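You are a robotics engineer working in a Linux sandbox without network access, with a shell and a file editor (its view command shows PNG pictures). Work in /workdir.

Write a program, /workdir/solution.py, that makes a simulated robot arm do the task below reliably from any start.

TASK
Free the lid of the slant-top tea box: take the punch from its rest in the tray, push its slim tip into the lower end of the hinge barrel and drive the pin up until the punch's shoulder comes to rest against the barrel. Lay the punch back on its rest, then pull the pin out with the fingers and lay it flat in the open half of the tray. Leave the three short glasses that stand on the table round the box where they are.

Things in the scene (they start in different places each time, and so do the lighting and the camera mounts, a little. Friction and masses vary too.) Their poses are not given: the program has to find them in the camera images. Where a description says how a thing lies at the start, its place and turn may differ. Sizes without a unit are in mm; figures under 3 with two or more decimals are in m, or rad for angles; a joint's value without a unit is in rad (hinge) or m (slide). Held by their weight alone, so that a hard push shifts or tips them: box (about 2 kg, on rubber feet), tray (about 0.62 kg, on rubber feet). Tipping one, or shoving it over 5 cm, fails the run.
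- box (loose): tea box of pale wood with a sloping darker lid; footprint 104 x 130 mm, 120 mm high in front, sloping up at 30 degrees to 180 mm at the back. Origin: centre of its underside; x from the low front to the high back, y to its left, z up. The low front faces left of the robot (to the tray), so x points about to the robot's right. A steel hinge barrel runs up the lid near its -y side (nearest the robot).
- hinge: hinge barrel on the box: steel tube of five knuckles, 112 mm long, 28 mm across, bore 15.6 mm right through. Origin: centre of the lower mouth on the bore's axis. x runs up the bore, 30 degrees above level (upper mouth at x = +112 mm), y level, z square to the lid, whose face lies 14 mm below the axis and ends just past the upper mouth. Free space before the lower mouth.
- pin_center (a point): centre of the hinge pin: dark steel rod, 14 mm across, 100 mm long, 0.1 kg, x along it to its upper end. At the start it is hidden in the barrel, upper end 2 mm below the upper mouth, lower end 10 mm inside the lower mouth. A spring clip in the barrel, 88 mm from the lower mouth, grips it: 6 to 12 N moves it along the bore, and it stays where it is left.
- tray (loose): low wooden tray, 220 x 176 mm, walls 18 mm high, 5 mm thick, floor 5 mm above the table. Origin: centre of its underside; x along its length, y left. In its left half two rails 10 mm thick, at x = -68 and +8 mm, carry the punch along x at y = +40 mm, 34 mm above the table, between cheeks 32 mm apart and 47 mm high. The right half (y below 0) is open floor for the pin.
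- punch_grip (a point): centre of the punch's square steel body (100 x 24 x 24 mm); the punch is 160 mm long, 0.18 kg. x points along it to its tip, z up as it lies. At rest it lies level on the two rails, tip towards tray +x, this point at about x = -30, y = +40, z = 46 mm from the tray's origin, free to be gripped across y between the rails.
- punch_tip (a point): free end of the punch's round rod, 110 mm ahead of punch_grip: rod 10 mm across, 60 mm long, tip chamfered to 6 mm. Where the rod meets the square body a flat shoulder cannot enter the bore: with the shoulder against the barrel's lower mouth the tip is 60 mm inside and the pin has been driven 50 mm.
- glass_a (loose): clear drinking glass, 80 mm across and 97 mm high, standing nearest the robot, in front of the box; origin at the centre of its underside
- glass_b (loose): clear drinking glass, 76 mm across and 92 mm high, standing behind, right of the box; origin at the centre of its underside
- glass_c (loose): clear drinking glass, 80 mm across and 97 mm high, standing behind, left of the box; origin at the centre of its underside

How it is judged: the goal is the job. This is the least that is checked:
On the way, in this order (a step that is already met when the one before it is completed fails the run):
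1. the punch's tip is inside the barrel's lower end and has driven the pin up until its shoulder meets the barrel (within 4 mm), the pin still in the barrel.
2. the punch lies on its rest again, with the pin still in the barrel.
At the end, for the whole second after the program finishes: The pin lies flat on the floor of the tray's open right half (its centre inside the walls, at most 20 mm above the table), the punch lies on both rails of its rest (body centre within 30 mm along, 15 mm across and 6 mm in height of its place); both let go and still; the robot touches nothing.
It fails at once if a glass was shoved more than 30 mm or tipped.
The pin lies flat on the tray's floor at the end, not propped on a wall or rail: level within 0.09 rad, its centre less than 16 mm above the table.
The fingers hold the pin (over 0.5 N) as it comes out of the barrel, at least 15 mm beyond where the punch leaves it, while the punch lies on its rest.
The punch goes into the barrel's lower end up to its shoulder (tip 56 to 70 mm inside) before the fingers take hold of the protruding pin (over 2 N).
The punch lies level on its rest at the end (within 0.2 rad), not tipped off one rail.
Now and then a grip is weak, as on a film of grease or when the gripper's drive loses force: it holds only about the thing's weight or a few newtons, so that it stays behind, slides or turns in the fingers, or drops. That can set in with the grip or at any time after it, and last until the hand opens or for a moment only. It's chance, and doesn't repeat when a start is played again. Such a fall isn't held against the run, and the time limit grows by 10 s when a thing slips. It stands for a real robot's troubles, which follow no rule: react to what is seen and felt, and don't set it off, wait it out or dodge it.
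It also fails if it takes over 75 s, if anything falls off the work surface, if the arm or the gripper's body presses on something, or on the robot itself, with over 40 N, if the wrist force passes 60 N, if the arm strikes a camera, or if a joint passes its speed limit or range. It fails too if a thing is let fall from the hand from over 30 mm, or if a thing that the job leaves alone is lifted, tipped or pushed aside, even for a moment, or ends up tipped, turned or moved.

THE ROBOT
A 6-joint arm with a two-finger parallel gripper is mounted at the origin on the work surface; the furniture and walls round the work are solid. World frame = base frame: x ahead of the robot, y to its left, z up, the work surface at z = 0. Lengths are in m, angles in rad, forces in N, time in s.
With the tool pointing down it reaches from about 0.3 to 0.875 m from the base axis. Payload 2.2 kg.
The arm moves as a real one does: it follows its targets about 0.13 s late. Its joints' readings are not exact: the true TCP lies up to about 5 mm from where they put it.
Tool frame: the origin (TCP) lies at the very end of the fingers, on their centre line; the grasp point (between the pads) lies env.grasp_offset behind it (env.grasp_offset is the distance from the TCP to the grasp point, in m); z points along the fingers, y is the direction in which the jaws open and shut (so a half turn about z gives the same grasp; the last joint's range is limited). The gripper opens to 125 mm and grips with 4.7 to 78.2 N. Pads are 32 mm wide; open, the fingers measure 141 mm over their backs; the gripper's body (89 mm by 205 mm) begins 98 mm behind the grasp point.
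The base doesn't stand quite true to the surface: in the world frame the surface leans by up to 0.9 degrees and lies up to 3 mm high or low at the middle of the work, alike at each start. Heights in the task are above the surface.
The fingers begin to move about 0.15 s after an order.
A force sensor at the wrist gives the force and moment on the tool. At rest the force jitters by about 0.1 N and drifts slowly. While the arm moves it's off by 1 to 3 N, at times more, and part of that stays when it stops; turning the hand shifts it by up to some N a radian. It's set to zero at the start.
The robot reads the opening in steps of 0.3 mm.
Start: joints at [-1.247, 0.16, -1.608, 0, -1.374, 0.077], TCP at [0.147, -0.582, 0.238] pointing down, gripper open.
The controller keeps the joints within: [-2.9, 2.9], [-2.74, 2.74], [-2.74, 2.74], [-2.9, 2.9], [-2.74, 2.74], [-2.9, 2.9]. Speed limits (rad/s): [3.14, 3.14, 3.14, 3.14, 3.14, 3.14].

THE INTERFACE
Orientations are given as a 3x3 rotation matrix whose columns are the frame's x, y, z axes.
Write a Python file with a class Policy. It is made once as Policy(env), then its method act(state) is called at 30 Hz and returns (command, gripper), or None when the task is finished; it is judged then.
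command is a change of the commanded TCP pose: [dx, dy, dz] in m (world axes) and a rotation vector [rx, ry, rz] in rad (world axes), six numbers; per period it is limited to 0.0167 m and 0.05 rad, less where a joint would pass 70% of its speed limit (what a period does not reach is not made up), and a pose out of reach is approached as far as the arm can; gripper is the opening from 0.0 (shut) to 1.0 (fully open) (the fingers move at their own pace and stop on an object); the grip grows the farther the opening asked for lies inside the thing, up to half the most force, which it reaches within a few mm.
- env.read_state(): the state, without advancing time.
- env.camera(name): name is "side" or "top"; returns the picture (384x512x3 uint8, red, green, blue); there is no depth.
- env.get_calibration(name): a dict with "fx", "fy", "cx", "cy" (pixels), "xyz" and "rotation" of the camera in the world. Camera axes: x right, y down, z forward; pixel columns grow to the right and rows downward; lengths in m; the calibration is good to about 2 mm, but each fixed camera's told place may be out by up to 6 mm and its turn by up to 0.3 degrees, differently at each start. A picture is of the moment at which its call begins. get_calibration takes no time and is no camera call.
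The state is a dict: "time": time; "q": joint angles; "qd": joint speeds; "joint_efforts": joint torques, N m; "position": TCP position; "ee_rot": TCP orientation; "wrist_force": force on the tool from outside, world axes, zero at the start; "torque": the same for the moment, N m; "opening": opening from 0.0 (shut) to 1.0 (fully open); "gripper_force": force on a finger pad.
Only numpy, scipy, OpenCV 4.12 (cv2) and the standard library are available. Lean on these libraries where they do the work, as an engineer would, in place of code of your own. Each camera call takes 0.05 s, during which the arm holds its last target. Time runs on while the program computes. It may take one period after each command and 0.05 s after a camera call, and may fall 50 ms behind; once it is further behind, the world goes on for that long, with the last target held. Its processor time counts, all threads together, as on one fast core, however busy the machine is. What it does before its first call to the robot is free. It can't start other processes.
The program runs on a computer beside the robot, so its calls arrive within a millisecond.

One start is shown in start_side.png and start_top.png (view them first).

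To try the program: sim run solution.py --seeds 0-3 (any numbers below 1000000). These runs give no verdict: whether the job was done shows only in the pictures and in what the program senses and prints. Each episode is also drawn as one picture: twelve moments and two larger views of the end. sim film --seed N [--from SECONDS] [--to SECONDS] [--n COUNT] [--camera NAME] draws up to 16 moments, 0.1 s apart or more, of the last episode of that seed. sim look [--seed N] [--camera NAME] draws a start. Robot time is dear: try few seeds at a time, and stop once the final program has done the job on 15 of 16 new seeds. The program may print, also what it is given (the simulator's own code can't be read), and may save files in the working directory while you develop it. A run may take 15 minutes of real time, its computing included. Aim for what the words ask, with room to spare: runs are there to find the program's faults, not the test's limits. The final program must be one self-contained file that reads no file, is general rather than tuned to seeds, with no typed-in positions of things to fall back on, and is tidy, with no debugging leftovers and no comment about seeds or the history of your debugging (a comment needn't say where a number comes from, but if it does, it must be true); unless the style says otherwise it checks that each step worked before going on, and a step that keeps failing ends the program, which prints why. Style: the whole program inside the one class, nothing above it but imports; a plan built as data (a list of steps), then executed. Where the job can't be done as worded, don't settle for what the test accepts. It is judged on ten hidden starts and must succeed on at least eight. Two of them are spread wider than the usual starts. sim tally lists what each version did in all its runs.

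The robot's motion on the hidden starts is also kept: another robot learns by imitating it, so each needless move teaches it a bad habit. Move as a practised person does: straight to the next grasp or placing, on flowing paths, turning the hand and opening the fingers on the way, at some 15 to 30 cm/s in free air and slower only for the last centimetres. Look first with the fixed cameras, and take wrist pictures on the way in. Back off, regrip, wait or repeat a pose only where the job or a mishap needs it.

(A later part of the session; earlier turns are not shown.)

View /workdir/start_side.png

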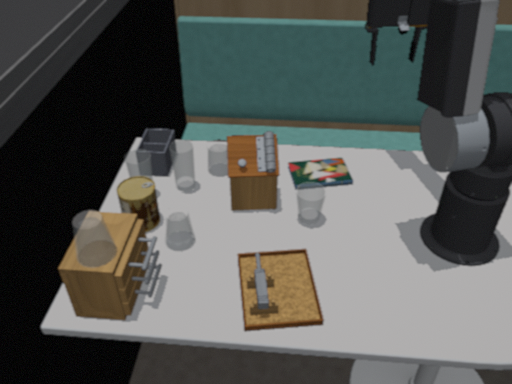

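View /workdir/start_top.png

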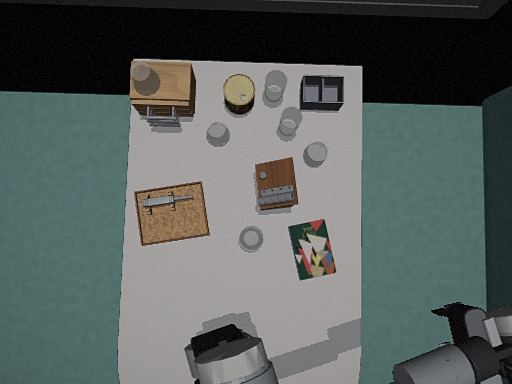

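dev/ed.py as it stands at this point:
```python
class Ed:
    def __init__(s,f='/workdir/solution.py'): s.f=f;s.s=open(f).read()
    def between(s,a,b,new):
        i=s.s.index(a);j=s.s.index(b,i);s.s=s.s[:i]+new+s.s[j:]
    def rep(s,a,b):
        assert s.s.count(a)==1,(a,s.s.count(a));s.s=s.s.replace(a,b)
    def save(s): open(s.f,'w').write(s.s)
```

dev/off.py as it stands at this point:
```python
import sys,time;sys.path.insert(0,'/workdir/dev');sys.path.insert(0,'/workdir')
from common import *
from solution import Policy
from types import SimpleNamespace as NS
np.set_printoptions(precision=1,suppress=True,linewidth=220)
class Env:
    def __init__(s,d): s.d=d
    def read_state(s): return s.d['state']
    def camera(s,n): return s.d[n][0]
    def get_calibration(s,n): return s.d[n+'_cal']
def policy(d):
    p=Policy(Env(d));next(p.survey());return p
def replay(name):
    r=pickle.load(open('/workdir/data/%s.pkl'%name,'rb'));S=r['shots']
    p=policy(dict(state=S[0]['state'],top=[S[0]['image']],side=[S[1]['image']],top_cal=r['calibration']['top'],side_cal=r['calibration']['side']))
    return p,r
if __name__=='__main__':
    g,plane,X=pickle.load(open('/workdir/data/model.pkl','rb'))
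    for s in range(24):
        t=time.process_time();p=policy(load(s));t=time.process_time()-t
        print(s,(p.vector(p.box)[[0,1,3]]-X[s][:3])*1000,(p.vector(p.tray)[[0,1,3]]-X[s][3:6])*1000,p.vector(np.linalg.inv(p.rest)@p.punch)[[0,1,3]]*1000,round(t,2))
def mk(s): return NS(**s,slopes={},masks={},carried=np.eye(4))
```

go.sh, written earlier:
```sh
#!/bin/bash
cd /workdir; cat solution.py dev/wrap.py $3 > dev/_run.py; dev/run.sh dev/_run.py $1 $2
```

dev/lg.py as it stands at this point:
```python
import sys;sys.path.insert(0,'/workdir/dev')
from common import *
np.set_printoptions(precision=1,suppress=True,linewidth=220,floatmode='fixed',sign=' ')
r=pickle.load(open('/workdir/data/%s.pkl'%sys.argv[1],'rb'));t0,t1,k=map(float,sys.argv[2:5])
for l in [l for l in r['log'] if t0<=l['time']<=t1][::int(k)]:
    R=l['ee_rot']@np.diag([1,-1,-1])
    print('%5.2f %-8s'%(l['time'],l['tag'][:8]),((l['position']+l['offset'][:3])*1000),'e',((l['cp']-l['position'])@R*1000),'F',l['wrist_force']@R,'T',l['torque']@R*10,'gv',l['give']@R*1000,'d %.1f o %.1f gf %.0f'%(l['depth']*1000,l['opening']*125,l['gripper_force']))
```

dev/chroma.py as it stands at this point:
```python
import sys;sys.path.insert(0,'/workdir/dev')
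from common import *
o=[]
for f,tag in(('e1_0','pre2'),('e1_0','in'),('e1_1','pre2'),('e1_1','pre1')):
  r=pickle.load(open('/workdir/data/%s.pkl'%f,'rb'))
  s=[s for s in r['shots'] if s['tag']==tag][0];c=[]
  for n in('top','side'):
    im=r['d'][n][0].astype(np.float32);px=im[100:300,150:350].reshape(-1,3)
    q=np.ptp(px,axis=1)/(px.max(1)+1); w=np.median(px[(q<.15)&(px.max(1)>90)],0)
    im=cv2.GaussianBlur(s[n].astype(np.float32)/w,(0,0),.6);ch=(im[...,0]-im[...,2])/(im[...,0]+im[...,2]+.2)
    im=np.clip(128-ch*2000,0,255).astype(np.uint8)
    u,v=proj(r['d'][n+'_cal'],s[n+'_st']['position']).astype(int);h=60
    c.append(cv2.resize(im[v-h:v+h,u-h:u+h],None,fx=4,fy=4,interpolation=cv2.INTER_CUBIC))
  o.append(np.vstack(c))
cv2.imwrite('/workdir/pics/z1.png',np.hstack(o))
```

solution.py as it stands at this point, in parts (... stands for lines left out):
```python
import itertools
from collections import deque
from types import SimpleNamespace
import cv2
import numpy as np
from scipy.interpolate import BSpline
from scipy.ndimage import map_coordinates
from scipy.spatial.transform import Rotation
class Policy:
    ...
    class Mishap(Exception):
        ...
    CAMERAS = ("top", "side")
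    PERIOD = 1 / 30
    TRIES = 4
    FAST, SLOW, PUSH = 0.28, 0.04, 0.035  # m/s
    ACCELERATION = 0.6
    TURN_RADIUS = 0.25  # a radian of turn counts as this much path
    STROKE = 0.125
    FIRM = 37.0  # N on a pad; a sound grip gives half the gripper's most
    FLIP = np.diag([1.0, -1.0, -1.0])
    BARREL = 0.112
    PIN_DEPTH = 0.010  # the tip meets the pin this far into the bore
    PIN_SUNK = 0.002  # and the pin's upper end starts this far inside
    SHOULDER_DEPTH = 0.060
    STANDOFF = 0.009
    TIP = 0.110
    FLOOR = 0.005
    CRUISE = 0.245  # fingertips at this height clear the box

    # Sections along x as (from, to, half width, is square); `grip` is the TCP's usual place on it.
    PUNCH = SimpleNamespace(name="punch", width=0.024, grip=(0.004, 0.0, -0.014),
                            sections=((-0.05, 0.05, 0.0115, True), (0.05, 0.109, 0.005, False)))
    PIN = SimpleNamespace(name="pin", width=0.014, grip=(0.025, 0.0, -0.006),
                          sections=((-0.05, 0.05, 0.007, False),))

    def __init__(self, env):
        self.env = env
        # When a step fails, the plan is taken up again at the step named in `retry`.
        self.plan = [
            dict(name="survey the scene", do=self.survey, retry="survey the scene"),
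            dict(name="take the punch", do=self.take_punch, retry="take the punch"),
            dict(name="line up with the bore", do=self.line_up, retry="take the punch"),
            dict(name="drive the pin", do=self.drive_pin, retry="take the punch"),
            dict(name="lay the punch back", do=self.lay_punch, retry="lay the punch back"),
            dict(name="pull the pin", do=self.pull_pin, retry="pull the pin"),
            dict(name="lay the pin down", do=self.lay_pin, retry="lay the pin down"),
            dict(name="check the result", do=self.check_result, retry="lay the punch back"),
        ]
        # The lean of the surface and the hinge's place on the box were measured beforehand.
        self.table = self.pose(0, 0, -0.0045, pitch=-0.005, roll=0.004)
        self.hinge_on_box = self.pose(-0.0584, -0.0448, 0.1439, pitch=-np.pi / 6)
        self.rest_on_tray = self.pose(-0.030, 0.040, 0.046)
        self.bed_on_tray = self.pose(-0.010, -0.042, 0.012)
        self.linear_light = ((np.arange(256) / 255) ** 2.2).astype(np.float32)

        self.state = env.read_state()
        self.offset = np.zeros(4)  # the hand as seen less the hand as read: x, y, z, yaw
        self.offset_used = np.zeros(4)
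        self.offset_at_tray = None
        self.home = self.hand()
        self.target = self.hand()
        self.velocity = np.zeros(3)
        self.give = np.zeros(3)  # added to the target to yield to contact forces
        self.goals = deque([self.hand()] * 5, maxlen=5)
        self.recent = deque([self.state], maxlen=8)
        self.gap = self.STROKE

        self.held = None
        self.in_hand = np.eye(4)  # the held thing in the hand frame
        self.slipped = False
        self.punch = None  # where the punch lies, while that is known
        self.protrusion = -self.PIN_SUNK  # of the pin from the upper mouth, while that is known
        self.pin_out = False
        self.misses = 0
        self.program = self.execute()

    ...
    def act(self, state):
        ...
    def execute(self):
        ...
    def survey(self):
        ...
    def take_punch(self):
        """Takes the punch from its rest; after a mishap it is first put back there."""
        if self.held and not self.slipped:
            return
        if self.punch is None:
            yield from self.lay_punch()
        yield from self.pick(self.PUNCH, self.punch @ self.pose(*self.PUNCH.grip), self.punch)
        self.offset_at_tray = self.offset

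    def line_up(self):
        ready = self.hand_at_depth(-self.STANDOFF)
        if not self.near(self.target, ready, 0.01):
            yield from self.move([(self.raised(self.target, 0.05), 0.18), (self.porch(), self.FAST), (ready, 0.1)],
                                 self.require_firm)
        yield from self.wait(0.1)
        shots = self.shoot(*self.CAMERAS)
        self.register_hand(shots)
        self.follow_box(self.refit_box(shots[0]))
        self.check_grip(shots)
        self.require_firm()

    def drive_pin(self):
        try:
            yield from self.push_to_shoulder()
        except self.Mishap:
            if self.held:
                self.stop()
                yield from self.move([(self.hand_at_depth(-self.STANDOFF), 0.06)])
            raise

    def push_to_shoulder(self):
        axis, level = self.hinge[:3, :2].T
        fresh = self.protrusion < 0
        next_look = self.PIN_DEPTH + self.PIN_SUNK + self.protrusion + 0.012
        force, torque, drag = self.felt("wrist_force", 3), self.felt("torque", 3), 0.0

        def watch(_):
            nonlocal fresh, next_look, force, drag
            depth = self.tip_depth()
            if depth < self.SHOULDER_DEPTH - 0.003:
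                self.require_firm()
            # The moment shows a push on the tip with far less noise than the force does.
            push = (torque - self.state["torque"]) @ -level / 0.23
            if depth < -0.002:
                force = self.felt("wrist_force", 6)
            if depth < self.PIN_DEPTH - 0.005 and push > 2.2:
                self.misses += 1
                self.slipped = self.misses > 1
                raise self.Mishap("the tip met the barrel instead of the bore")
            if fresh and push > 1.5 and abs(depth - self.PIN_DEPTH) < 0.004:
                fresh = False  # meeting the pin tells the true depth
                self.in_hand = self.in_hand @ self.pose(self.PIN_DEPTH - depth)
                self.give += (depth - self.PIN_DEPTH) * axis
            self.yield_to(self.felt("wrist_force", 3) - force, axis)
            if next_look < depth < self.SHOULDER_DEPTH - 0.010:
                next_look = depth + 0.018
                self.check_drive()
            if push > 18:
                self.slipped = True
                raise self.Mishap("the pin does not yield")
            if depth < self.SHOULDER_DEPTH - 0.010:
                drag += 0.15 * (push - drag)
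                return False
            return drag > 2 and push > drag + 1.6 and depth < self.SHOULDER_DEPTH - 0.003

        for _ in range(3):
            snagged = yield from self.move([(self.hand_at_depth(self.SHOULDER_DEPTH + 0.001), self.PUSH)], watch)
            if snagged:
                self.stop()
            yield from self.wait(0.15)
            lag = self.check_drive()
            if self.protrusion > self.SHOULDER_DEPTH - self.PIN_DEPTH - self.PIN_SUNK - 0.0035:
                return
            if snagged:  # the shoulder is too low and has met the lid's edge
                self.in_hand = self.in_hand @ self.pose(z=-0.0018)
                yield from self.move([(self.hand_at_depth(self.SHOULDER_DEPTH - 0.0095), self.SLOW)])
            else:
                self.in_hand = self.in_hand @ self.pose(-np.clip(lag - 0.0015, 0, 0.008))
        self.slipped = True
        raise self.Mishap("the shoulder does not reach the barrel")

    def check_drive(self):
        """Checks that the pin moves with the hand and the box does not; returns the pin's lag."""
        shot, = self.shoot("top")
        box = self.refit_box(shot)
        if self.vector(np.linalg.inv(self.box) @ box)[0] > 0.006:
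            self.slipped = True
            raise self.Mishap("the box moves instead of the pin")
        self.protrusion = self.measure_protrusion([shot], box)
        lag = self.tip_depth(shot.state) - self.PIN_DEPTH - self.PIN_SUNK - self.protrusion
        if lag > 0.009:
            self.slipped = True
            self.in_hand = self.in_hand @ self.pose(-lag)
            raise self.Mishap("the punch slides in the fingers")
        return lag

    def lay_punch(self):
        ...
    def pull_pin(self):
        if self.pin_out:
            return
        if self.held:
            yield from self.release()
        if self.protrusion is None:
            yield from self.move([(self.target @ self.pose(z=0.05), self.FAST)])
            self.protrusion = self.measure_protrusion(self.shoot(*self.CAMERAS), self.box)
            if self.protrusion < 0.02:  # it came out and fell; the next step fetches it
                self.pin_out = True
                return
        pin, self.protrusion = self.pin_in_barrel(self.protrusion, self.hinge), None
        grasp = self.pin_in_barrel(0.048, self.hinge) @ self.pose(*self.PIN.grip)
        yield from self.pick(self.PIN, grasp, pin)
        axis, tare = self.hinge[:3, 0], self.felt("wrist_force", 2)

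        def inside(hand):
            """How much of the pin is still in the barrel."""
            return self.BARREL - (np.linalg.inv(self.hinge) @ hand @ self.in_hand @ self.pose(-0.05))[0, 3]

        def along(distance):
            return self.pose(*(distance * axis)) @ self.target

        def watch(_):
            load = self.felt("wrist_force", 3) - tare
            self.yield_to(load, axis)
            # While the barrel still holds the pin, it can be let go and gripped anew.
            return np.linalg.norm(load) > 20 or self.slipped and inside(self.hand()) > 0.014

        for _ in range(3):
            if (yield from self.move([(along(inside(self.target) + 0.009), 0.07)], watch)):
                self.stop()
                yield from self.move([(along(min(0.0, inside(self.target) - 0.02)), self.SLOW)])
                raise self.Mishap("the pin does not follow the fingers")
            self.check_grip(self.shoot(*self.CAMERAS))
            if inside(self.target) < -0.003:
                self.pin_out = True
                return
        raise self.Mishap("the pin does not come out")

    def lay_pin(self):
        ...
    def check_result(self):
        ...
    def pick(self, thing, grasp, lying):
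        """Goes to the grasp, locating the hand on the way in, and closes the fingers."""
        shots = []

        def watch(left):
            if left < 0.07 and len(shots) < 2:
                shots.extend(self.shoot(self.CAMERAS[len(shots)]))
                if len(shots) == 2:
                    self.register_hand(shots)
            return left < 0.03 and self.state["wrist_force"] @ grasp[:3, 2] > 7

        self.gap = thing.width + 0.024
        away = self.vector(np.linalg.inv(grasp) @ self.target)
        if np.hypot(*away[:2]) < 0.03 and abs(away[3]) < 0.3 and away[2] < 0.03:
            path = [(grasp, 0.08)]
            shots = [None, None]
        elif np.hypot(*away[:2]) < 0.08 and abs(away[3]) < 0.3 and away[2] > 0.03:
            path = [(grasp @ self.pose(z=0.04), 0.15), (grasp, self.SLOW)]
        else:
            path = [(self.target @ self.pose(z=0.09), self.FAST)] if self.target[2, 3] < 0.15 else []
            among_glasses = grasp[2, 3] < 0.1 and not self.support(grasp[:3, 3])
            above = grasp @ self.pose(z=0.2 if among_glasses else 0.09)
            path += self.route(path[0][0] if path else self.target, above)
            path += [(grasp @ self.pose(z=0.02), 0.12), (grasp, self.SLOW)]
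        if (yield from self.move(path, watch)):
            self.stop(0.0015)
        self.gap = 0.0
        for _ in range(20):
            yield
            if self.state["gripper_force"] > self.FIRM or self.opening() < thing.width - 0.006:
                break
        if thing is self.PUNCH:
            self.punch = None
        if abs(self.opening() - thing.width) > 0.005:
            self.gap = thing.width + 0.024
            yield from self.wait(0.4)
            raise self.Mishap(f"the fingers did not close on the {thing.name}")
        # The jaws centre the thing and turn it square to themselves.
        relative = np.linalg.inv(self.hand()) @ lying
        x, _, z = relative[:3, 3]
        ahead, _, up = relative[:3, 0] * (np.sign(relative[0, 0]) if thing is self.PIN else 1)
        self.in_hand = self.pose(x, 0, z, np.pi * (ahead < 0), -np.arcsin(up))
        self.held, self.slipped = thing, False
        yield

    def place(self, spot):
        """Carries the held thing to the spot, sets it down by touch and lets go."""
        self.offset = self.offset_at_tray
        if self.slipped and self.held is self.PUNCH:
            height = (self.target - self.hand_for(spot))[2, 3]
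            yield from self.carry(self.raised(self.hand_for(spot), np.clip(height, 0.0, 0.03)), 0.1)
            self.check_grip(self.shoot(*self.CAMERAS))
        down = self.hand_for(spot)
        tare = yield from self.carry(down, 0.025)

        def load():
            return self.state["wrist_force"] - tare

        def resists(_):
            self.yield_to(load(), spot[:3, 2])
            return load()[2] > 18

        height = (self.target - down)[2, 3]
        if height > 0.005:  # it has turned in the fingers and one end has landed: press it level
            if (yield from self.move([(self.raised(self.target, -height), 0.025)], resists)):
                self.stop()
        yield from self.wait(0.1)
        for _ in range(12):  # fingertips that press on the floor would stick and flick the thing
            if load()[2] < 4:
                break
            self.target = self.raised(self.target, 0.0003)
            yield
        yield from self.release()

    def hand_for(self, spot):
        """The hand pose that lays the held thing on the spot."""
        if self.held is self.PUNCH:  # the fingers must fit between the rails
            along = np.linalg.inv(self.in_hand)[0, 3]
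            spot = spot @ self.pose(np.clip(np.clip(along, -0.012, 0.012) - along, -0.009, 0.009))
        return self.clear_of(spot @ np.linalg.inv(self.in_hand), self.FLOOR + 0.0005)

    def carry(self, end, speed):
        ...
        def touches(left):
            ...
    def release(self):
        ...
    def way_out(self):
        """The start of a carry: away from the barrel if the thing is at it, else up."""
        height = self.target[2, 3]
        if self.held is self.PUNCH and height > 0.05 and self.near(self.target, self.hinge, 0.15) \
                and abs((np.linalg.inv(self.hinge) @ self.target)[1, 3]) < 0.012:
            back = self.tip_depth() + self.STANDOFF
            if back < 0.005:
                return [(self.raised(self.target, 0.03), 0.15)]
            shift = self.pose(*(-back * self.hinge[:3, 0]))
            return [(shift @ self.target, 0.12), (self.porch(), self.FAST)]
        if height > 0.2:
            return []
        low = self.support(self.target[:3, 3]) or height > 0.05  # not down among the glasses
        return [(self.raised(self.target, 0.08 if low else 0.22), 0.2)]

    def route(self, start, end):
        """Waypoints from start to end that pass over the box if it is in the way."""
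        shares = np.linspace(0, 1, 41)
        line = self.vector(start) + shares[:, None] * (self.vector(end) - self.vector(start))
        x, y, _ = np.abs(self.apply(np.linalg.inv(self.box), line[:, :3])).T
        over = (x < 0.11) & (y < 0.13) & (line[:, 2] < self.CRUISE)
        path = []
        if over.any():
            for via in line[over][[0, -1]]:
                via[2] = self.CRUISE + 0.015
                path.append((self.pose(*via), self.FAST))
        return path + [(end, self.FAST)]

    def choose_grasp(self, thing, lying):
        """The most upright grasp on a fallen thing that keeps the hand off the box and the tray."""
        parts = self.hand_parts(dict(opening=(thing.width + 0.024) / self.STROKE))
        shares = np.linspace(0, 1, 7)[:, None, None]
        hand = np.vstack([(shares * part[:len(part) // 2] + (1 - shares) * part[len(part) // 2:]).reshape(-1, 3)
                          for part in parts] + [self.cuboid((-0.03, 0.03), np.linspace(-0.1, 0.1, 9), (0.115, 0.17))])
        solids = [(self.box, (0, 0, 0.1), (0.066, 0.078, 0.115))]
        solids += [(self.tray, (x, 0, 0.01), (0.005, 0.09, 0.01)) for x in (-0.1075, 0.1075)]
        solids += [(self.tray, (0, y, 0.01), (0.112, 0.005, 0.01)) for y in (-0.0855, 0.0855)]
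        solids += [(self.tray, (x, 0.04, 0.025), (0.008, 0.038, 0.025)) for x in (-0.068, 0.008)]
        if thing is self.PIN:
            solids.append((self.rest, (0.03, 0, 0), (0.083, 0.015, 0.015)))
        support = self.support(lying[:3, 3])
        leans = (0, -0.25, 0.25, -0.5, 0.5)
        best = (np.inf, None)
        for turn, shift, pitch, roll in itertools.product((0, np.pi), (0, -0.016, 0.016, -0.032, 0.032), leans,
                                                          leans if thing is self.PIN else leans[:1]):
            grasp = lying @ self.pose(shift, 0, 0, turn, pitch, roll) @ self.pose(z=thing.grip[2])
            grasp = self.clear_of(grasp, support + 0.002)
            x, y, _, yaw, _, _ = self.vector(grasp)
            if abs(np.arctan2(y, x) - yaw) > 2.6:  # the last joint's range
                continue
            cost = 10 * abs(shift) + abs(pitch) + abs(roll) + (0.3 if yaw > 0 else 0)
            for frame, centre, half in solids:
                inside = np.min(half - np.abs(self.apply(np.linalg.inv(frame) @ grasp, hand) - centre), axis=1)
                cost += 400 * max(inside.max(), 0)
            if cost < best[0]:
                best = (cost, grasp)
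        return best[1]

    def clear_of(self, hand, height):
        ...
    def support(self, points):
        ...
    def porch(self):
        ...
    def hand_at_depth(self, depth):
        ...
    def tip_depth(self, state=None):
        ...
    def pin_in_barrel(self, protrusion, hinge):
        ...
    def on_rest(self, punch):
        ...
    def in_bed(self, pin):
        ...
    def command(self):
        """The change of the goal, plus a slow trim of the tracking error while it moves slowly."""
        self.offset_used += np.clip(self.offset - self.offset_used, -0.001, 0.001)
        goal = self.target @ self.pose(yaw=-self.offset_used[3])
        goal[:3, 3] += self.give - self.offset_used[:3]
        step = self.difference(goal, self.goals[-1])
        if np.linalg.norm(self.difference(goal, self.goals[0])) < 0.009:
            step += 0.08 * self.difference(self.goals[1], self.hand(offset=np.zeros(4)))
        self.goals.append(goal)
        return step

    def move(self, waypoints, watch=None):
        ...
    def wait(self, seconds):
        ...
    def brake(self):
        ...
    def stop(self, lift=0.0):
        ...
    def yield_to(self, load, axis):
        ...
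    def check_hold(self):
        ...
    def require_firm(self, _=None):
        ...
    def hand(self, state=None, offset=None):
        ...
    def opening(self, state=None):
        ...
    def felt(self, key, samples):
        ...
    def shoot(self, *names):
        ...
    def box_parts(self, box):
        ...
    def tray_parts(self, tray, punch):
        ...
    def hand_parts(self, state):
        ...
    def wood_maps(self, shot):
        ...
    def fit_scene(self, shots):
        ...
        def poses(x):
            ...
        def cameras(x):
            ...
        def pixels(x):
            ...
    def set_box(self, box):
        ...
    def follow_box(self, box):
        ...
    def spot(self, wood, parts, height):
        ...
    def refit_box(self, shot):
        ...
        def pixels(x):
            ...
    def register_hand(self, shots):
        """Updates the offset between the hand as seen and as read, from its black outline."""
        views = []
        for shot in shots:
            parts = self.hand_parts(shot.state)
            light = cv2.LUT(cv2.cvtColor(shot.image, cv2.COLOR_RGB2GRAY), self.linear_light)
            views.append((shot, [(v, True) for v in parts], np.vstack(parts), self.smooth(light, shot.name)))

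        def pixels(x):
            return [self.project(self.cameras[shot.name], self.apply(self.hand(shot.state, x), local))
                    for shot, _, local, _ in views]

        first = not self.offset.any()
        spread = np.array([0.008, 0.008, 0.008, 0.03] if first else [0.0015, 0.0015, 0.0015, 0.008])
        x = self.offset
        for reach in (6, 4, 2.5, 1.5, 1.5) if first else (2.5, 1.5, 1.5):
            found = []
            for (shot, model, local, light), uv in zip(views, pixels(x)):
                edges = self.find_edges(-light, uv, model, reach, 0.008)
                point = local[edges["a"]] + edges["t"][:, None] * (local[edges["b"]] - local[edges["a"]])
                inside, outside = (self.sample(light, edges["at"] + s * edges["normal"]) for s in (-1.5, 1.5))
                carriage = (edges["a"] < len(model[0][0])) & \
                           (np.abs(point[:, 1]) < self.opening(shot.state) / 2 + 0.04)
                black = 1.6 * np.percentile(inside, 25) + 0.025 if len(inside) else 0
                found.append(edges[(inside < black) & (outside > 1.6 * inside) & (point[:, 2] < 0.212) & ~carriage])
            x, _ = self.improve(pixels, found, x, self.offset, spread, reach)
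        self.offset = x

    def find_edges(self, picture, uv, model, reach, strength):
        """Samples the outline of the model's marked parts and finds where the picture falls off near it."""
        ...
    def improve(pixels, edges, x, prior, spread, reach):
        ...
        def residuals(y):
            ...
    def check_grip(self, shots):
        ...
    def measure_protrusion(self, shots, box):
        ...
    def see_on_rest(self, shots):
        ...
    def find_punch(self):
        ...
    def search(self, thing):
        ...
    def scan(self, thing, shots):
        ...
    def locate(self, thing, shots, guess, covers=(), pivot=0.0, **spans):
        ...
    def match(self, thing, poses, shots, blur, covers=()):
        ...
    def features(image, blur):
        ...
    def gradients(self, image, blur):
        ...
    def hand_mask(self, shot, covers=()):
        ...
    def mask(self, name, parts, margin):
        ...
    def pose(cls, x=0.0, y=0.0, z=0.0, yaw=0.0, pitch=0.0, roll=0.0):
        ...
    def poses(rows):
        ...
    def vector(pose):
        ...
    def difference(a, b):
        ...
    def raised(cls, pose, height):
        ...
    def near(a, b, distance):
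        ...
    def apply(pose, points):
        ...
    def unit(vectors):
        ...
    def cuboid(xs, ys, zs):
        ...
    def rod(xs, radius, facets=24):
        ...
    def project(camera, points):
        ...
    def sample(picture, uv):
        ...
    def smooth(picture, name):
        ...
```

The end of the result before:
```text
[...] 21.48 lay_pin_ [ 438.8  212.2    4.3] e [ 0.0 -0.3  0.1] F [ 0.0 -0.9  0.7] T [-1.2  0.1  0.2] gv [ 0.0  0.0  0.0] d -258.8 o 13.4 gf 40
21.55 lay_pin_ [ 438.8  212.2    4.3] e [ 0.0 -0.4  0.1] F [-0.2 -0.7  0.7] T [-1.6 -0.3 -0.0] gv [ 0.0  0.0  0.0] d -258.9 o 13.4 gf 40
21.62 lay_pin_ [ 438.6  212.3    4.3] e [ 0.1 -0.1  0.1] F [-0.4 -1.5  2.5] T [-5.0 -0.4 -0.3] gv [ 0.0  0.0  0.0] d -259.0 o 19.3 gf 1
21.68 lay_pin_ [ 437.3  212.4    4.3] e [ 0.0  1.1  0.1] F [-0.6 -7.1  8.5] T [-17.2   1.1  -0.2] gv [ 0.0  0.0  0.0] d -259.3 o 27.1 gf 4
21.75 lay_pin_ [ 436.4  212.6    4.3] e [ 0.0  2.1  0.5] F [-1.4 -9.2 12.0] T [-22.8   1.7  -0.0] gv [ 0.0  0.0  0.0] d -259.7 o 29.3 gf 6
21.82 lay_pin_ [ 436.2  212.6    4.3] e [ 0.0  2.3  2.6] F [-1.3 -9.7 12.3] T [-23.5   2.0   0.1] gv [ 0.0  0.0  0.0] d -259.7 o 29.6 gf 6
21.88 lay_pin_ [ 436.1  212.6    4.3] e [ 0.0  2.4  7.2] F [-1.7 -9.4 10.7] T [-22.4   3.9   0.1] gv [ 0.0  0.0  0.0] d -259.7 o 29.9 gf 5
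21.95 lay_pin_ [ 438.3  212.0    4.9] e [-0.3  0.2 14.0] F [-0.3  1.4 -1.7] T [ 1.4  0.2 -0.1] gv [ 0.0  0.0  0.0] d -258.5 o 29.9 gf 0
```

```bash
cd /workdir; python3 - <<'E'
import sys;sys.path.insert(0,'dev')
from ed import Ed
e=Ed();rep,between=e.rep,e.between
rep("self.FLOOR + 0.0005","self.FLOOR + 0.0013")
rep("if load()[2] < 4:","if load()[2] < self.held.weight + 1.2:")
rep('name="punch", width=0.024,','name="punch", width=0.024, weight=1.8,');rep('name="pin", width=0.014,','name="pin", width=0.014, weight=1.0,')
e.save()
E
cat > dev/traj.py <<'E'
import sys;sys.path.insert(0,'/workdir/dev')
from off import *
def clear(n,draw=False):
    p,r=replay(n);L=r['log'];ih={s['held']:s['in_hand'] for s in r['shots'] if s['held']};mp=9;mh=9;mf=9
    for l in L:
        H=p.hand(l,l['offset'])
        if l['tag']=='lay_pin_down' and l['held'] and 'pin' in ih:
            P=p.apply(np.linalg.inv(p.hinge)@H@ih['pin'],np.c_[np.linspace(-.05,.05,21),np.zeros((21,2))])
            d=np.hypot(np.maximum(np.hypot(P[:,1],P[:,2])-.021,0),np.maximum(np.maximum(P[:,0]-.112,-P[:,0]),0));mp=min(mp,d.min())
        if l['held']=='punch' and abs(p.vector(H)[4])>.2:
            P=p.apply(np.linalg.inv(p.tray)@H@ih['punch'],p.cuboid([-.05],[-.012,0,.012],[-.012]))
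            mh=min(mh,np.linalg.norm(np.maximum(abs(P-[.008,.04,0])-[.005,.036,.047],0),axis=1).min())
        if not l['held']:
            P=p.apply(np.linalg.inv(p.hinge)@H,p.cuboid([-.016,.016],[-.027,.027],[0]))
            mf=min(mf,np.linalg.norm(np.maximum(abs(P-[.055,.045,-.05])-[.061,.069,.064],0),axis=1).min())
    print(n,'pin-barrel %.1f heel-rest %.1f finger-lid %.1f'%(mp*1000,mh*1000,mf*1000))
    if draw:
        im=np.full((900,1500,3),255,np.uint8);X=np.array([l['position'] for l in L]);t=np.array([l['time'] for l in L])
        f=lambda P:np.c_[100+(0.35-P[:,1])*1400,520-P[:,2]*1400].astype(np.int32)
        for V,_ in p.box_parts(p.box)+p.tray_parts(p.tray,p.punch): cv2.polylines(im,[cv2.convexHull(f(V))],True,(150,150,150),1)
        tags=list(dict.fromkeys(l['tag'] for l in L));C=[(0,0,0),(200,0,0),(0,150,0),(0,0,220),(200,0,200),(0,160,220),(120,120,0),(0,0,0)]
        for q,l in zip(f(X),L): cv2.circle(im,tuple(q),2,C[tags.index(l['tag'])%8],-1)
        v=np.linalg.norm(np.diff(X,axis=0),axis=1)/np.diff(t);cv2.polylines(im,[np.c_[20+t[1:]*60,880-v*900].astype(np.int32)],False,(0,0,0),1)
        for k in(0,.15,.3): cv2.line(im,(0,int(880-k*900)),(1500,int(880-k*900)),(200,200,200))
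        cv2.imwrite('/workdir/pics/z1.png',im)
for n in sys.argv[1:]: clear(n,n==sys.argv[1])
E
OMP_NUM_THREADS=1 python3 dev/traj.py d14 d13 d12 c4 c8 c9 c6
```

View /workdir/pics/z1.png

```text
d14 pin-barrel 7.0 heel-rest 26.6 finger-lid 2.2
d13 pin-barrel 7.9 heel-rest 24.1 finger-lid 2.5
d12 pin-barrel 7.6 heel-rest 24.6 finger-lid 3.0
c4 pin-barrel 9.1 heel-rest 21.5 finger-lid 2.8
c8 pin-barrel 16.1 heel-rest 36.9 finger-lid 3.6
c9 pin-barrel 8.4 heel-rest 21.1 finger-lid 2.2
c6 pin-barrel 7.1 heel-rest 27.7 finger-lid 2.3
```

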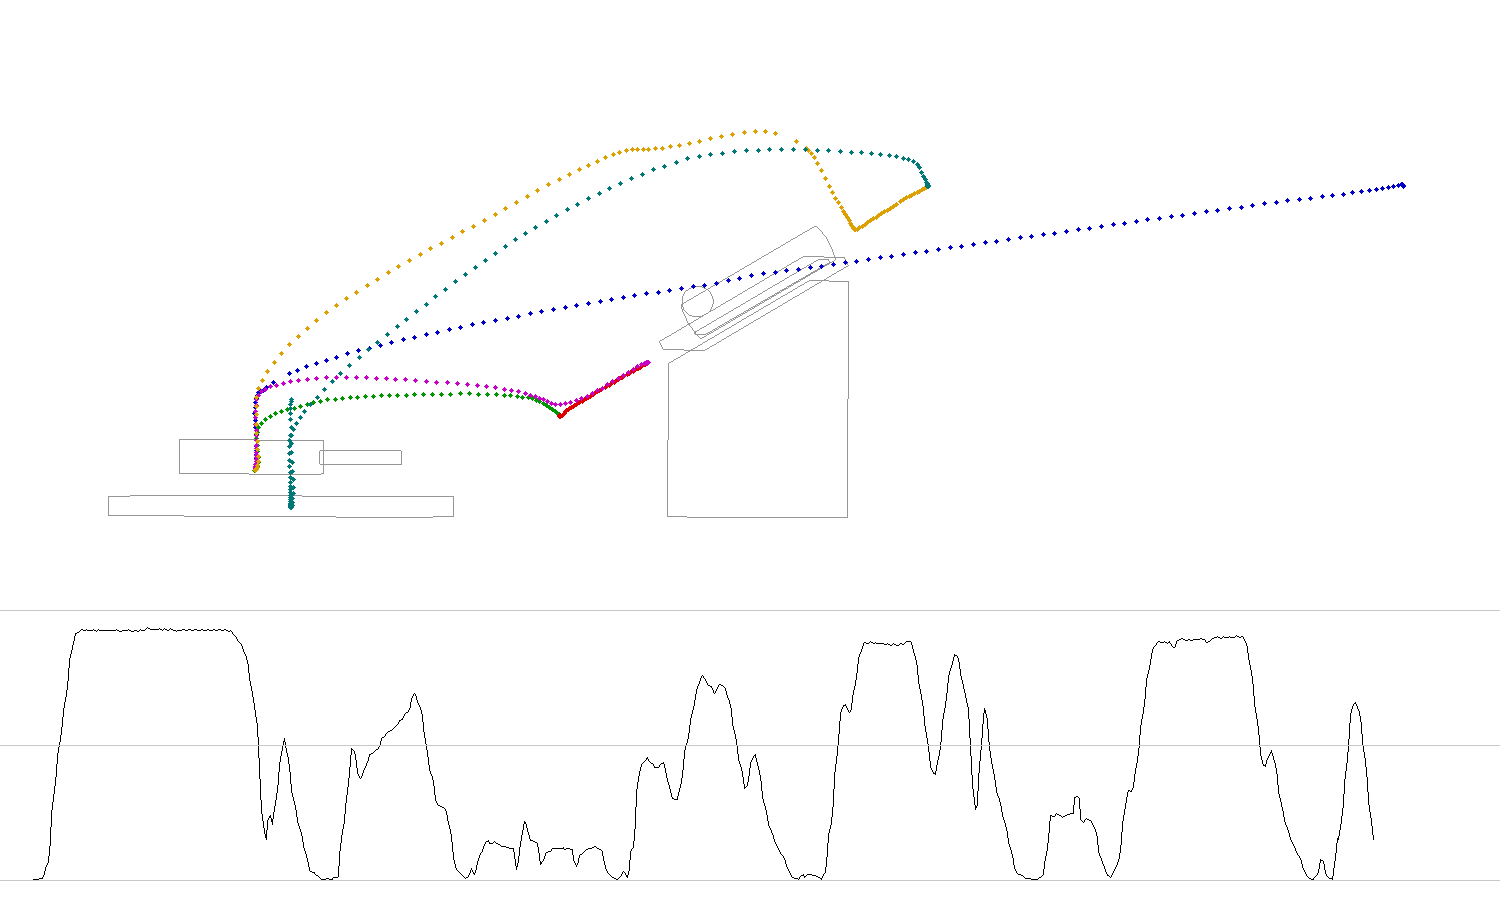

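```bash
cd /workdir; python3 - <<'E'
import sys;sys.path.insert(0,'dev')
from ed import Ed
e=Ed();rep,between=e.rep,e.between
rep("        self.misses = 0\n","")
rep('''                self.misses += 1
                self.slipped = self.misses > 1
''','')
rep('''            if self.held:
                self.stop()
                yield''','''            if self.held:  # back out, to be gripped anew on the rest
                self.slipped = True
                self.stop()
                yield''')
rep('''                self.slipped = True
                raise self.Mishap("the pin does not yield")''','''                raise self.Mishap("the pin does not yield")''')
rep('''        self.slipped = True
        raise self.Mishap("the shoulder''','''        raise self.Mishap("the shoulder''')
rep('''            self.slipped = True
            raise self.Mishap("the box moves''','''            raise self.Mishap("the box moves''')
rep('''            self.slipped = True
            self.in_hand = self.in_hand @ self.pose(-lag)''','''            self.in_hand = self.in_hand @ self.pose(-lag)''')
rep('''        if self.held and not self.slipped:
            return
''','')
rep("        self.offset_at_tray = self.offset\n","")
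rep("        self.offset = x\n","        self.offset = x\n        if first:\n            self.offset_at_tray = x\n")
rep('''        if not self.near(self.target, ready, 0.01):
            yield from self.move([(self.raised(self.target, 0.05), 0.18), (self.porch(), self.FAST), (ready, 0.1)],
                                 self.require_firm)
''','''        path = [(self.raised(self.target, 0.05), 0.2), (self.porch(), self.FAST), (ready, 0.1)]
        yield from self.move(path, self.require_firm)
''')
rep("if left < 0.07 and len(shots) < 2:","if len(shots) < 2 and left < (0.07, 0.05)[len(shots)]:")
rep("-0.001, 0.001)\n        goal","-0.0015, 0.0015)\n        goal")
between("        away = self.vector(","        if (yield from self.move(path, watch)):",'''        x, y, z, yaw, _, _ = self.vector(np.linalg.inv(grasp) @ self.target)
        if abs(x) < 0.03 and abs(y) < 0.008 and z < 0.03 and abs(yaw) < 0.2:  # already astride it
            path, due = [(grasp, 0.08)], []
        elif np.hypot(x, y) < 0.08 and z > 0.03 and abs(yaw) < 0.3:
            path = [(grasp @ self.pose(z=0.04), 0.15), (grasp, self.SLOW)]
        else:
            path = [(self.target @ self.pose(z=0.09), self.FAST)] if self.target[2, 3] < 0.15 else []
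            among_glasses = grasp[2, 3] < 0.1 and not self.support(grasp[:3, 3])
            above = grasp @ self.pose(z=0.2 if among_glasses else 0.1)
            path += self.route(path[0][0] if path else self.target, above)
            path += [(grasp @ self.pose(z=0.015), 0.12), (grasp, self.SLOW)]
''')
between("        shots = []\n","            return left < 0.03",'''        shots, due = [], [("top", 0.07), ("side", 0.05)]

        def watch(left):
            if due and left < due[0][1]:
                shots.extend(self.shoot(due.pop(0)[0]))
                if not due:
                    self.register_hand(shots)
''')
between("        height = self.target[2, 3]\n        if self.held is self.PUNCH and","    def route(",'''        height, depth = self.target[2, 3], self.tip_depth()
        beside = abs((np.linalg.inv(self.hinge) @ self.target)[1, 3])
        if self.held is self.PUNCH and height > 0.05 and beside < 0.012 and depth > -0.015:
            out = [self.pose(*((stop - depth) * self.hinge[:3, 0])) @ self.target
                   for stop in (0.002, -0.012) if stop < depth]
            return [(pose, 0.13) for pose in out] + [(self.porch(), self.FAST)]
        if height > 0.08:
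            return []
        among_glasses = height < 0.05 and not self.support(self.target[:3, 3])
        return [(self.raised(self.target, 0.22 if among_glasses else 0.1 - height), 0.2)]

''')
between("        path = []\n        if over.any():","    def choose_grasp",'''        vias = line[over]
        if len(vias):
            far = np.linalg.norm(vias[-1, :2] - vias[0, :2]) > 0.08
            vias = vias[[0, -1] if far else [0]]
            vias[:, 2] = self.CRUISE + (0.02 if far else 0.03)
        return [(self.pose(*via), self.FAST) for via in vias] + [(end, self.FAST)]

''')
e.save()
E
dev/go.sh 100-107 e | grep -v -e drawn -e pkl -e '^    [0-9.]* [a-z][a-z]* ' ; OMP_NUM_THREADS=1 python3 dev/traj.py e100 e101 e102 e103 e104 e105 e106 e107
```

View /workdir/pics/z1.png

```text
seed 100: ran (23.03 s, 0.18 s of it while the program computed)
  peaks (forces smoothed over 0.04 s; joint_speed as a share of its limit): {'wrist_N': 4.94, 'joint_speed': 0.25}
  printed:
       offset [-2.2 -9.6 -6.2 -7.3]
       offset [ -1.9  -9.2  -6.  -10.2]
       box [ 0.  -0.2  0.7]   locate punch xz [ 2.5  0.   0.5 -0.   0. ] 0.114
       locate punch x [ 2.5  0.  -0.  -0.   0. ] 0.114
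       box [ 0.3 -0.2  5.4]   protr 9.5 expect 10.9
       box [ 0.2 -0.2  2.6]   protr 26.5 expect 29.1
       box [ 0.2 -0.2  2.6]   protr 47.0 expect 49.4
       locate punch xyyaw [-4. -1.  0. 15.  0.] 0.176
       locate punch xzpitch [ 1.5  0.  -1.5  0.  10. ] 0.179
       offset [ -1.8  -7.2  -4.7 -10.9]
       locate pin xz [-3.  0. -1.  0.  0.] 0.121
       locate pin x [-3.5  0.   0.   0.   0. ] 0.121
       locate punch xyyaw [ -0.5   1.5   0.  -15.    0. ] 0.248
       locate punch xzpitch [ 1.5  0.  -2.5 -0.  10. ] 0.251
       locate pin xyyaw [-1.   3.5  0.  -7.5  0. ] 0.267
    21.5 s: the punch is on its rest and the pin lies in the tray.
seed 101: ran (23.21 s, 0.12 s of it while the program computed)
  peaks (forces smoothed over 0.04 s; joint_speed as a share of its limit): {'wrist_N': 6.76, 'joint_speed': 0.23}
  printed:
       offset [ -1.5  -5.6  -5.2 -11.9]
       offset [ -1.5  -7.   -4.3 -12.6]
       box [-0.  -0.1  2.5]   locate punch xz [-0.  0. -2.  0.  0.] 0.071
       locate punch x [-9. -0.  0.  0.  0.] 0.072
       box [ 0.2 -0.   3.4]   protr 10.0 expect 11.4
       box [ 0.2 -0.1  2.9]   protr 28.0 expect 30.1
       box [ 1.1 -0.   3.2]   protr 47.0 expect 49.0
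       locate punch xyyaw [2.  0.5 0.  7.5 0. ] 0.232
       locate punch xzpitch [ 1.  -0.  -1.5  0.  70. ] 0.241
       offset [ -1.8  -5.4  -3.7 -11.3]
       locate pin xz [0.5 0.  2.  0.  0. ] 0.08
       locate pin x [-3.5  0.   0.   0.   0. ] 0.078
       locate punch xyyaw [ 1.5  0.5 -0.  -7.5  0. ] 0.293
       locate punch xzpitch [  1.5   0.   11.5   0.  160. ] 0.298
       locate pin xyyaw [ 1.5 -9.   0.   7.5  0. ] 0.302
       locate pin xyyaw [ 1.5 -8.  -0.   7.5  0. ] 0.301
    21.7 s: the punch is on its rest and the pin lies in the tray.
seed 102: ran (23.04 s, 0.12 s of it while the program computed)
  peaks (forces smoothed over 0.04 s; joint_speed as a share of its limit): {'wrist_N': 6.6, 'joint_speed': 0.24}
  printed:
       offset [ 0.9 -6.2 -6.4 -9.3]
       offset [  0.6  -7.6  -4.8 -10.9]
       box [-0.1 -0.2 -3.1]   locate punch xz [-0.   0.  -1.5 -0.   0. ] 0.099
       locate punch x [ 0.5  0.   0.  -0.   0. ] 0.098
       box [ 0.2 -0.1  3.2]   protr 9.5 expect 10.1
       box [ 0.1 -0.2 -2.2]   protr 28.0 expect 28.9
       box [ 0.9 -0.   2.5]   protr 47.0 expect 48.7
       locate punch xyyaw [ 1. -1.  0. 15.  0.] 0.175
       locate punch xzpitch [ 0.5 -0.  -1.5  0.  50. ] 0.177
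       offset [  0.8  -6.7  -4.9 -10.2]
       locate pin xz [-2.5  0.  -2.   0.   0. ] 0.114
       locate pin x [1. 0. 0. 0. 0.] 0.11
       locate punch xyyaw [ 3.   1.   0.  -7.5  0. ] 0.231
       locate punch xzpitch [ 0.5  0.  -1.5 -0.  20. ] 0.234
       locate pin xyyaw [ 1.5 -1.  -0.  -0.   0. ] 0.23
    21.5 s: the punch is on its rest and the pin lies in the tray.
seed 103: ran (23.34 s, 0.16 s of it while the program computed)
  peaks (forces smoothed over 0.04 s; joint_speed as a share of its limit): {'wrist_N': 6.51, 'joint_speed': 0.25}
  printed:
       offset [ -4.    1.8  -5.1 -12.5]
       offset [ -4.2   1.   -4.2 -11.6]
       box [-0.  -0.1  3.2]   locate punch xz [0.5 0.  2.  0.  0. ] 0.084
       locate punch x [0. 0. 0. 0. 0.] 0.082
       box [ 0.2 -0.1  5.7]   protr 9.5 expect 11.3
       box [ 0.2 -0.1  5. ]   protr 28.0 expect 30.1
       box [ 0.9 -0.   2.7]   protr 47.0 expect 48.9
       locate punch xyyaw [ 0.5 -0.   0.   0.   0. ] 0.216
       locate punch xzpitch [  1.    0.   -5.5   0.  140. ] 0.225
       offset [ -3.9   2.   -4.1 -12. ]
       locate pin xz [-2.   0.   0.5  0.   0. ] 0.108
       locate pin x [ 0.5 -0.  -0.   0.   0. ] 0.106
       locate punch xyyaw [ -0.5   1.    0.  -15.    0. ] 0.286
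       locate punch xzpitch [-0.   0.   2.5  0.  40. ] 0.291
       locate pin xyyaw [  3.5   8.5   0.  -22.5   0. ] 0.273
       locate pin xyyaw [ 3.5  8.   0.  -7.5  0. ] 0.27
    21.8 s: the punch is on its rest and the pin lies in the tray.
seed 104: ran (22.9 s, 0.22 s of it while the program computed)
  peaks (forces smoothed over 0.04 s; joint_speed as a share of its limit): {'wrist_N': 6.59, 'joint_speed': 0.25}
  printed:
       offset [-7.2 -3.7 -6.1 -4.1]
       offset [-7.5 -4.1 -4.8 -9.8]
       box [-0.1 -0.  -3.1]   locate punch xz [ 0.5  0.  -2.  -0.   0. ] 0.121
       locate punch x [-0.5  0.   0.  -0.   0. ] 0.119
       box [ 0.1 -0.  -0.2]   protr 10.5 expect 11.0
       box [ 0.  -0.  -2.1]   protr 28.0 expect 29.0
       box [ 0.5  0.  -2.7]   protr 47.5 expect 48.5
       locate punch xyyaw [  1.5   0.5   0.  -15.    0. ] 0.206
       locate punch xzpitch [ -1.    0.  -10.5   0.  270. ] 0.217
       offset [-7.  -3.1 -4.4 -8.2]
       locate pin xz [-2.5 -0.   1.  -0.   0. ] 0.109
       locate pin x [-2.5  0.   0.  -0.   0. ] 0.109
       locate punch xyyaw [  3.5   1.    0.  -30.    0. ] 0.264
       locate punch xzpitch [ 1.5  0.  -4.5  0.  40. ] 0.28
       locate pin xyyaw [ -0.5  -0.5  -0.  -22.5   0. ] 0.266
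    21.4 s: the punch is on its rest and the pin lies in the tray.
seed 105: ran (23.27 s, 0.12 s of it while the program computed)
  peaks (forces smoothed over 0.04 s; joint_speed as a share of its limit): {'wrist_N': 6.34, 'joint_speed': 0.24}
  printed:
       offset [ -0.4  -3.6  -4.9 -15.2]
       offset [ -1.1  -4.3  -3.8 -15.4]
       box [-0.1 -0.2  0.4]   locate punch xz [-1.  0.  2. -0.  0.] 0.11
       locate punch x [-1.5  0.   0.  -0.   0. ] 0.107
       box [ 0.1 -0.2  2.1]   protr 10.0 expect 11.4
       box [-0.1 -0.2 -0.8]   protr 28.0 expect 30.1
       box [ 0.5 -0.2 -3.9]   protr 47.5 expect 48.8
       locate punch xyyaw [ 1.5  0.5 -0.   0.   0. ] 0.224
       locate punch xzpitch [ 0.5  0.  -1.5  0.  50. ] 0.227
       offset [ -1.9  -2.7  -3.8 -16.7]
       locate pin xz [-1.5  0.   1.5 -0.   0. ] 0.118
       locate pin x [-2.  0.  0. -0.  0.] 0.117
       locate punch xyyaw [2.5 0.  0.  0.  0. ] 0.284
       locate punch xzpitch [  7.   0.   2.   0. 160.] 0.273
       locate pin xyyaw [ -0.   -0.5   0.  -15.    0. ] 0.261
    21.8 s: the punch is on its rest and the pin lies in the tray.
seed 106: ran (30.27 s, 0.09 s of it while the program computed)
  peaks (forces smoothed over 0.04 s; joint_speed as a share of its limit): {'wrist_N': 8.52, 'joint_speed': 0.26}
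  printed:
       offset [ -2.7  -5.4  -6.7 -16.3]
    5.5 s: could not line up with the bore: the punch slips in the fingers
       locate punch xz [ 2. -0. -2.  0.  0.] 0.171
       locate punch x [ 2.5 -0.   0.   0.   0. ] 0.169
       locate punch xzpitch [ 1.0e-01  0.0e+00 -6.7e+00  0.0e+00  2.3e+02] 0.175
       locate punch xyyaw [ 1.5 -2.   0.   7.5  0. ] 0.212
       locate punch xzpitch [ 0.  -0.  -0.5  0.  10. ] 0.212
    9.1 s: could not line up with the bore: the punch slips in the fingers
       locate punch xz [ 3.  0. -2.  0.  0.] 0.154
       locate punch x [3. 0. 0. 0. 0.] 0.147
       locate punch xzpitch [  2.1   0.   -7.   -0.  250. ] 0.179
       locate punch xyyaw [ 0.5 -2.5  0.  15.   0. ] 0.187
       locate punch xzpitch [ 0.  -0.  -0.5  0.  10. ] 0.188
       offset [ -2.9  -6.7  -5.1 -14.5]
       box [-0.6 -0.3  4.5]   locate punch xz [-0.5 -0.  -2.  -0.   0. ] 0.101
       locate punch x [-0.5  0.   0.  -0.   0. ] 0.1
       box [-0.4 -0.2  4.8]   protr 8.5 expect 11.4
       box [-0.4 -0.1  2. ]   protr 28.5 expect 30.1
       box [ 0.4 -0.1  3.6]   protr 47.0 expect 49.1
       locate punch xyyaw [ 0.  -1.5 -0.  22.5  0. ] 0.196
       locate punch xzpitch [ 1.5 -0.  -1.  -0.  40. ] 0.198
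       offset [ -3.3  -6.   -4.5 -15.3]
       locate pin xz [-0.5  0.   2.  -0.   0. ] 0.09
       locate pin x [-2. -0.  0. -0.  0.] 0.089
       locate punch xyyaw [ 1.   0.5 -0.   0.   0. ] 0.301
       locate punch xzpitch [-0.5  0.   4.5  0.  70. ] 0.3
       locate pin xyyaw [ 2.   0.5  0.  -7.5  0. ] 0.293
    28.8 s: the punch is on its rest and the pin lies in the tray.
seed 107: ran (23.34 s, 0.23 s of it while the program computed)
  peaks (forces smoothed over 0.04 s; joint_speed as a share of its limit): {'wrist_N': 6.33, 'joint_speed': 0.26}
  printed:
       offset [ -0.9  -3.1  -6.2 -12.6]
       offset [ -0.9  -3.9  -5.2 -13.1]
       box [-0.1 -0.1  1.1]   locate punch xz [-1.  0. -2. -0.  0.] 0.095
       locate punch x [-4.  0. -0. -0.  0.] 0.096
       box [ 0.2 -0.1  4.6]   protr 10.0 expect 11.4
       box [ 0.1 -0.1  2.8]   protr 27.5 expect 30.1
       box [ 0.8 -0.1  4.2]   protr 47.0 expect 48.9
       locate punch xyyaw [ 1.5 -0.5  0.   7.5  0. ] 0.213
       locate punch xzpitch [ 0.5 -0.  -1.   0.  30. ] 0.218
       offset [ -0.9  -2.8  -5.1 -11.5]
       locate pin xz [ 2.  0. -0. -0.  0.] 0.107
       locate pin x [ 2.  0. -0. -0.  0.] 0.107
       locate punch xyyaw [ 1.5  1.5  0.  -7.5  0. ] 0.316
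       locate punch xzpitch [ 0.5  0.   0.5 -0.  30. ] 0.319
       locate pin xyyaw [ 3.   3.   0.  22.5  0. ] 0.282
    21.8 s: the punch is on its rest and the pin lies in the tray.
8 run
e100 pin-barrel 10.1 heel-rest 23.6 finger-lid 2.6
e101 pin-barrel 8.2 heel-rest 23.4 finger-lid 2.3
e102 pin-barrel 7.4 heel-rest 24.8 finger-lid 2.5
e103 pin-barrel 8.0 heel-rest 24.9 finger-lid 2.2
e104 pin-barrel 7.7 heel-rest 22.7 finger-lid 2.5
e105 pin-barrel 8.1 heel-rest 26.5 finger-lid 2.4
e106 pin-barrel 7.3 heel-rest 29.3 finger-lid 2.3
e107 pin-barrel 8.3 heel-rest 25.8 finger-lid 2.1
```

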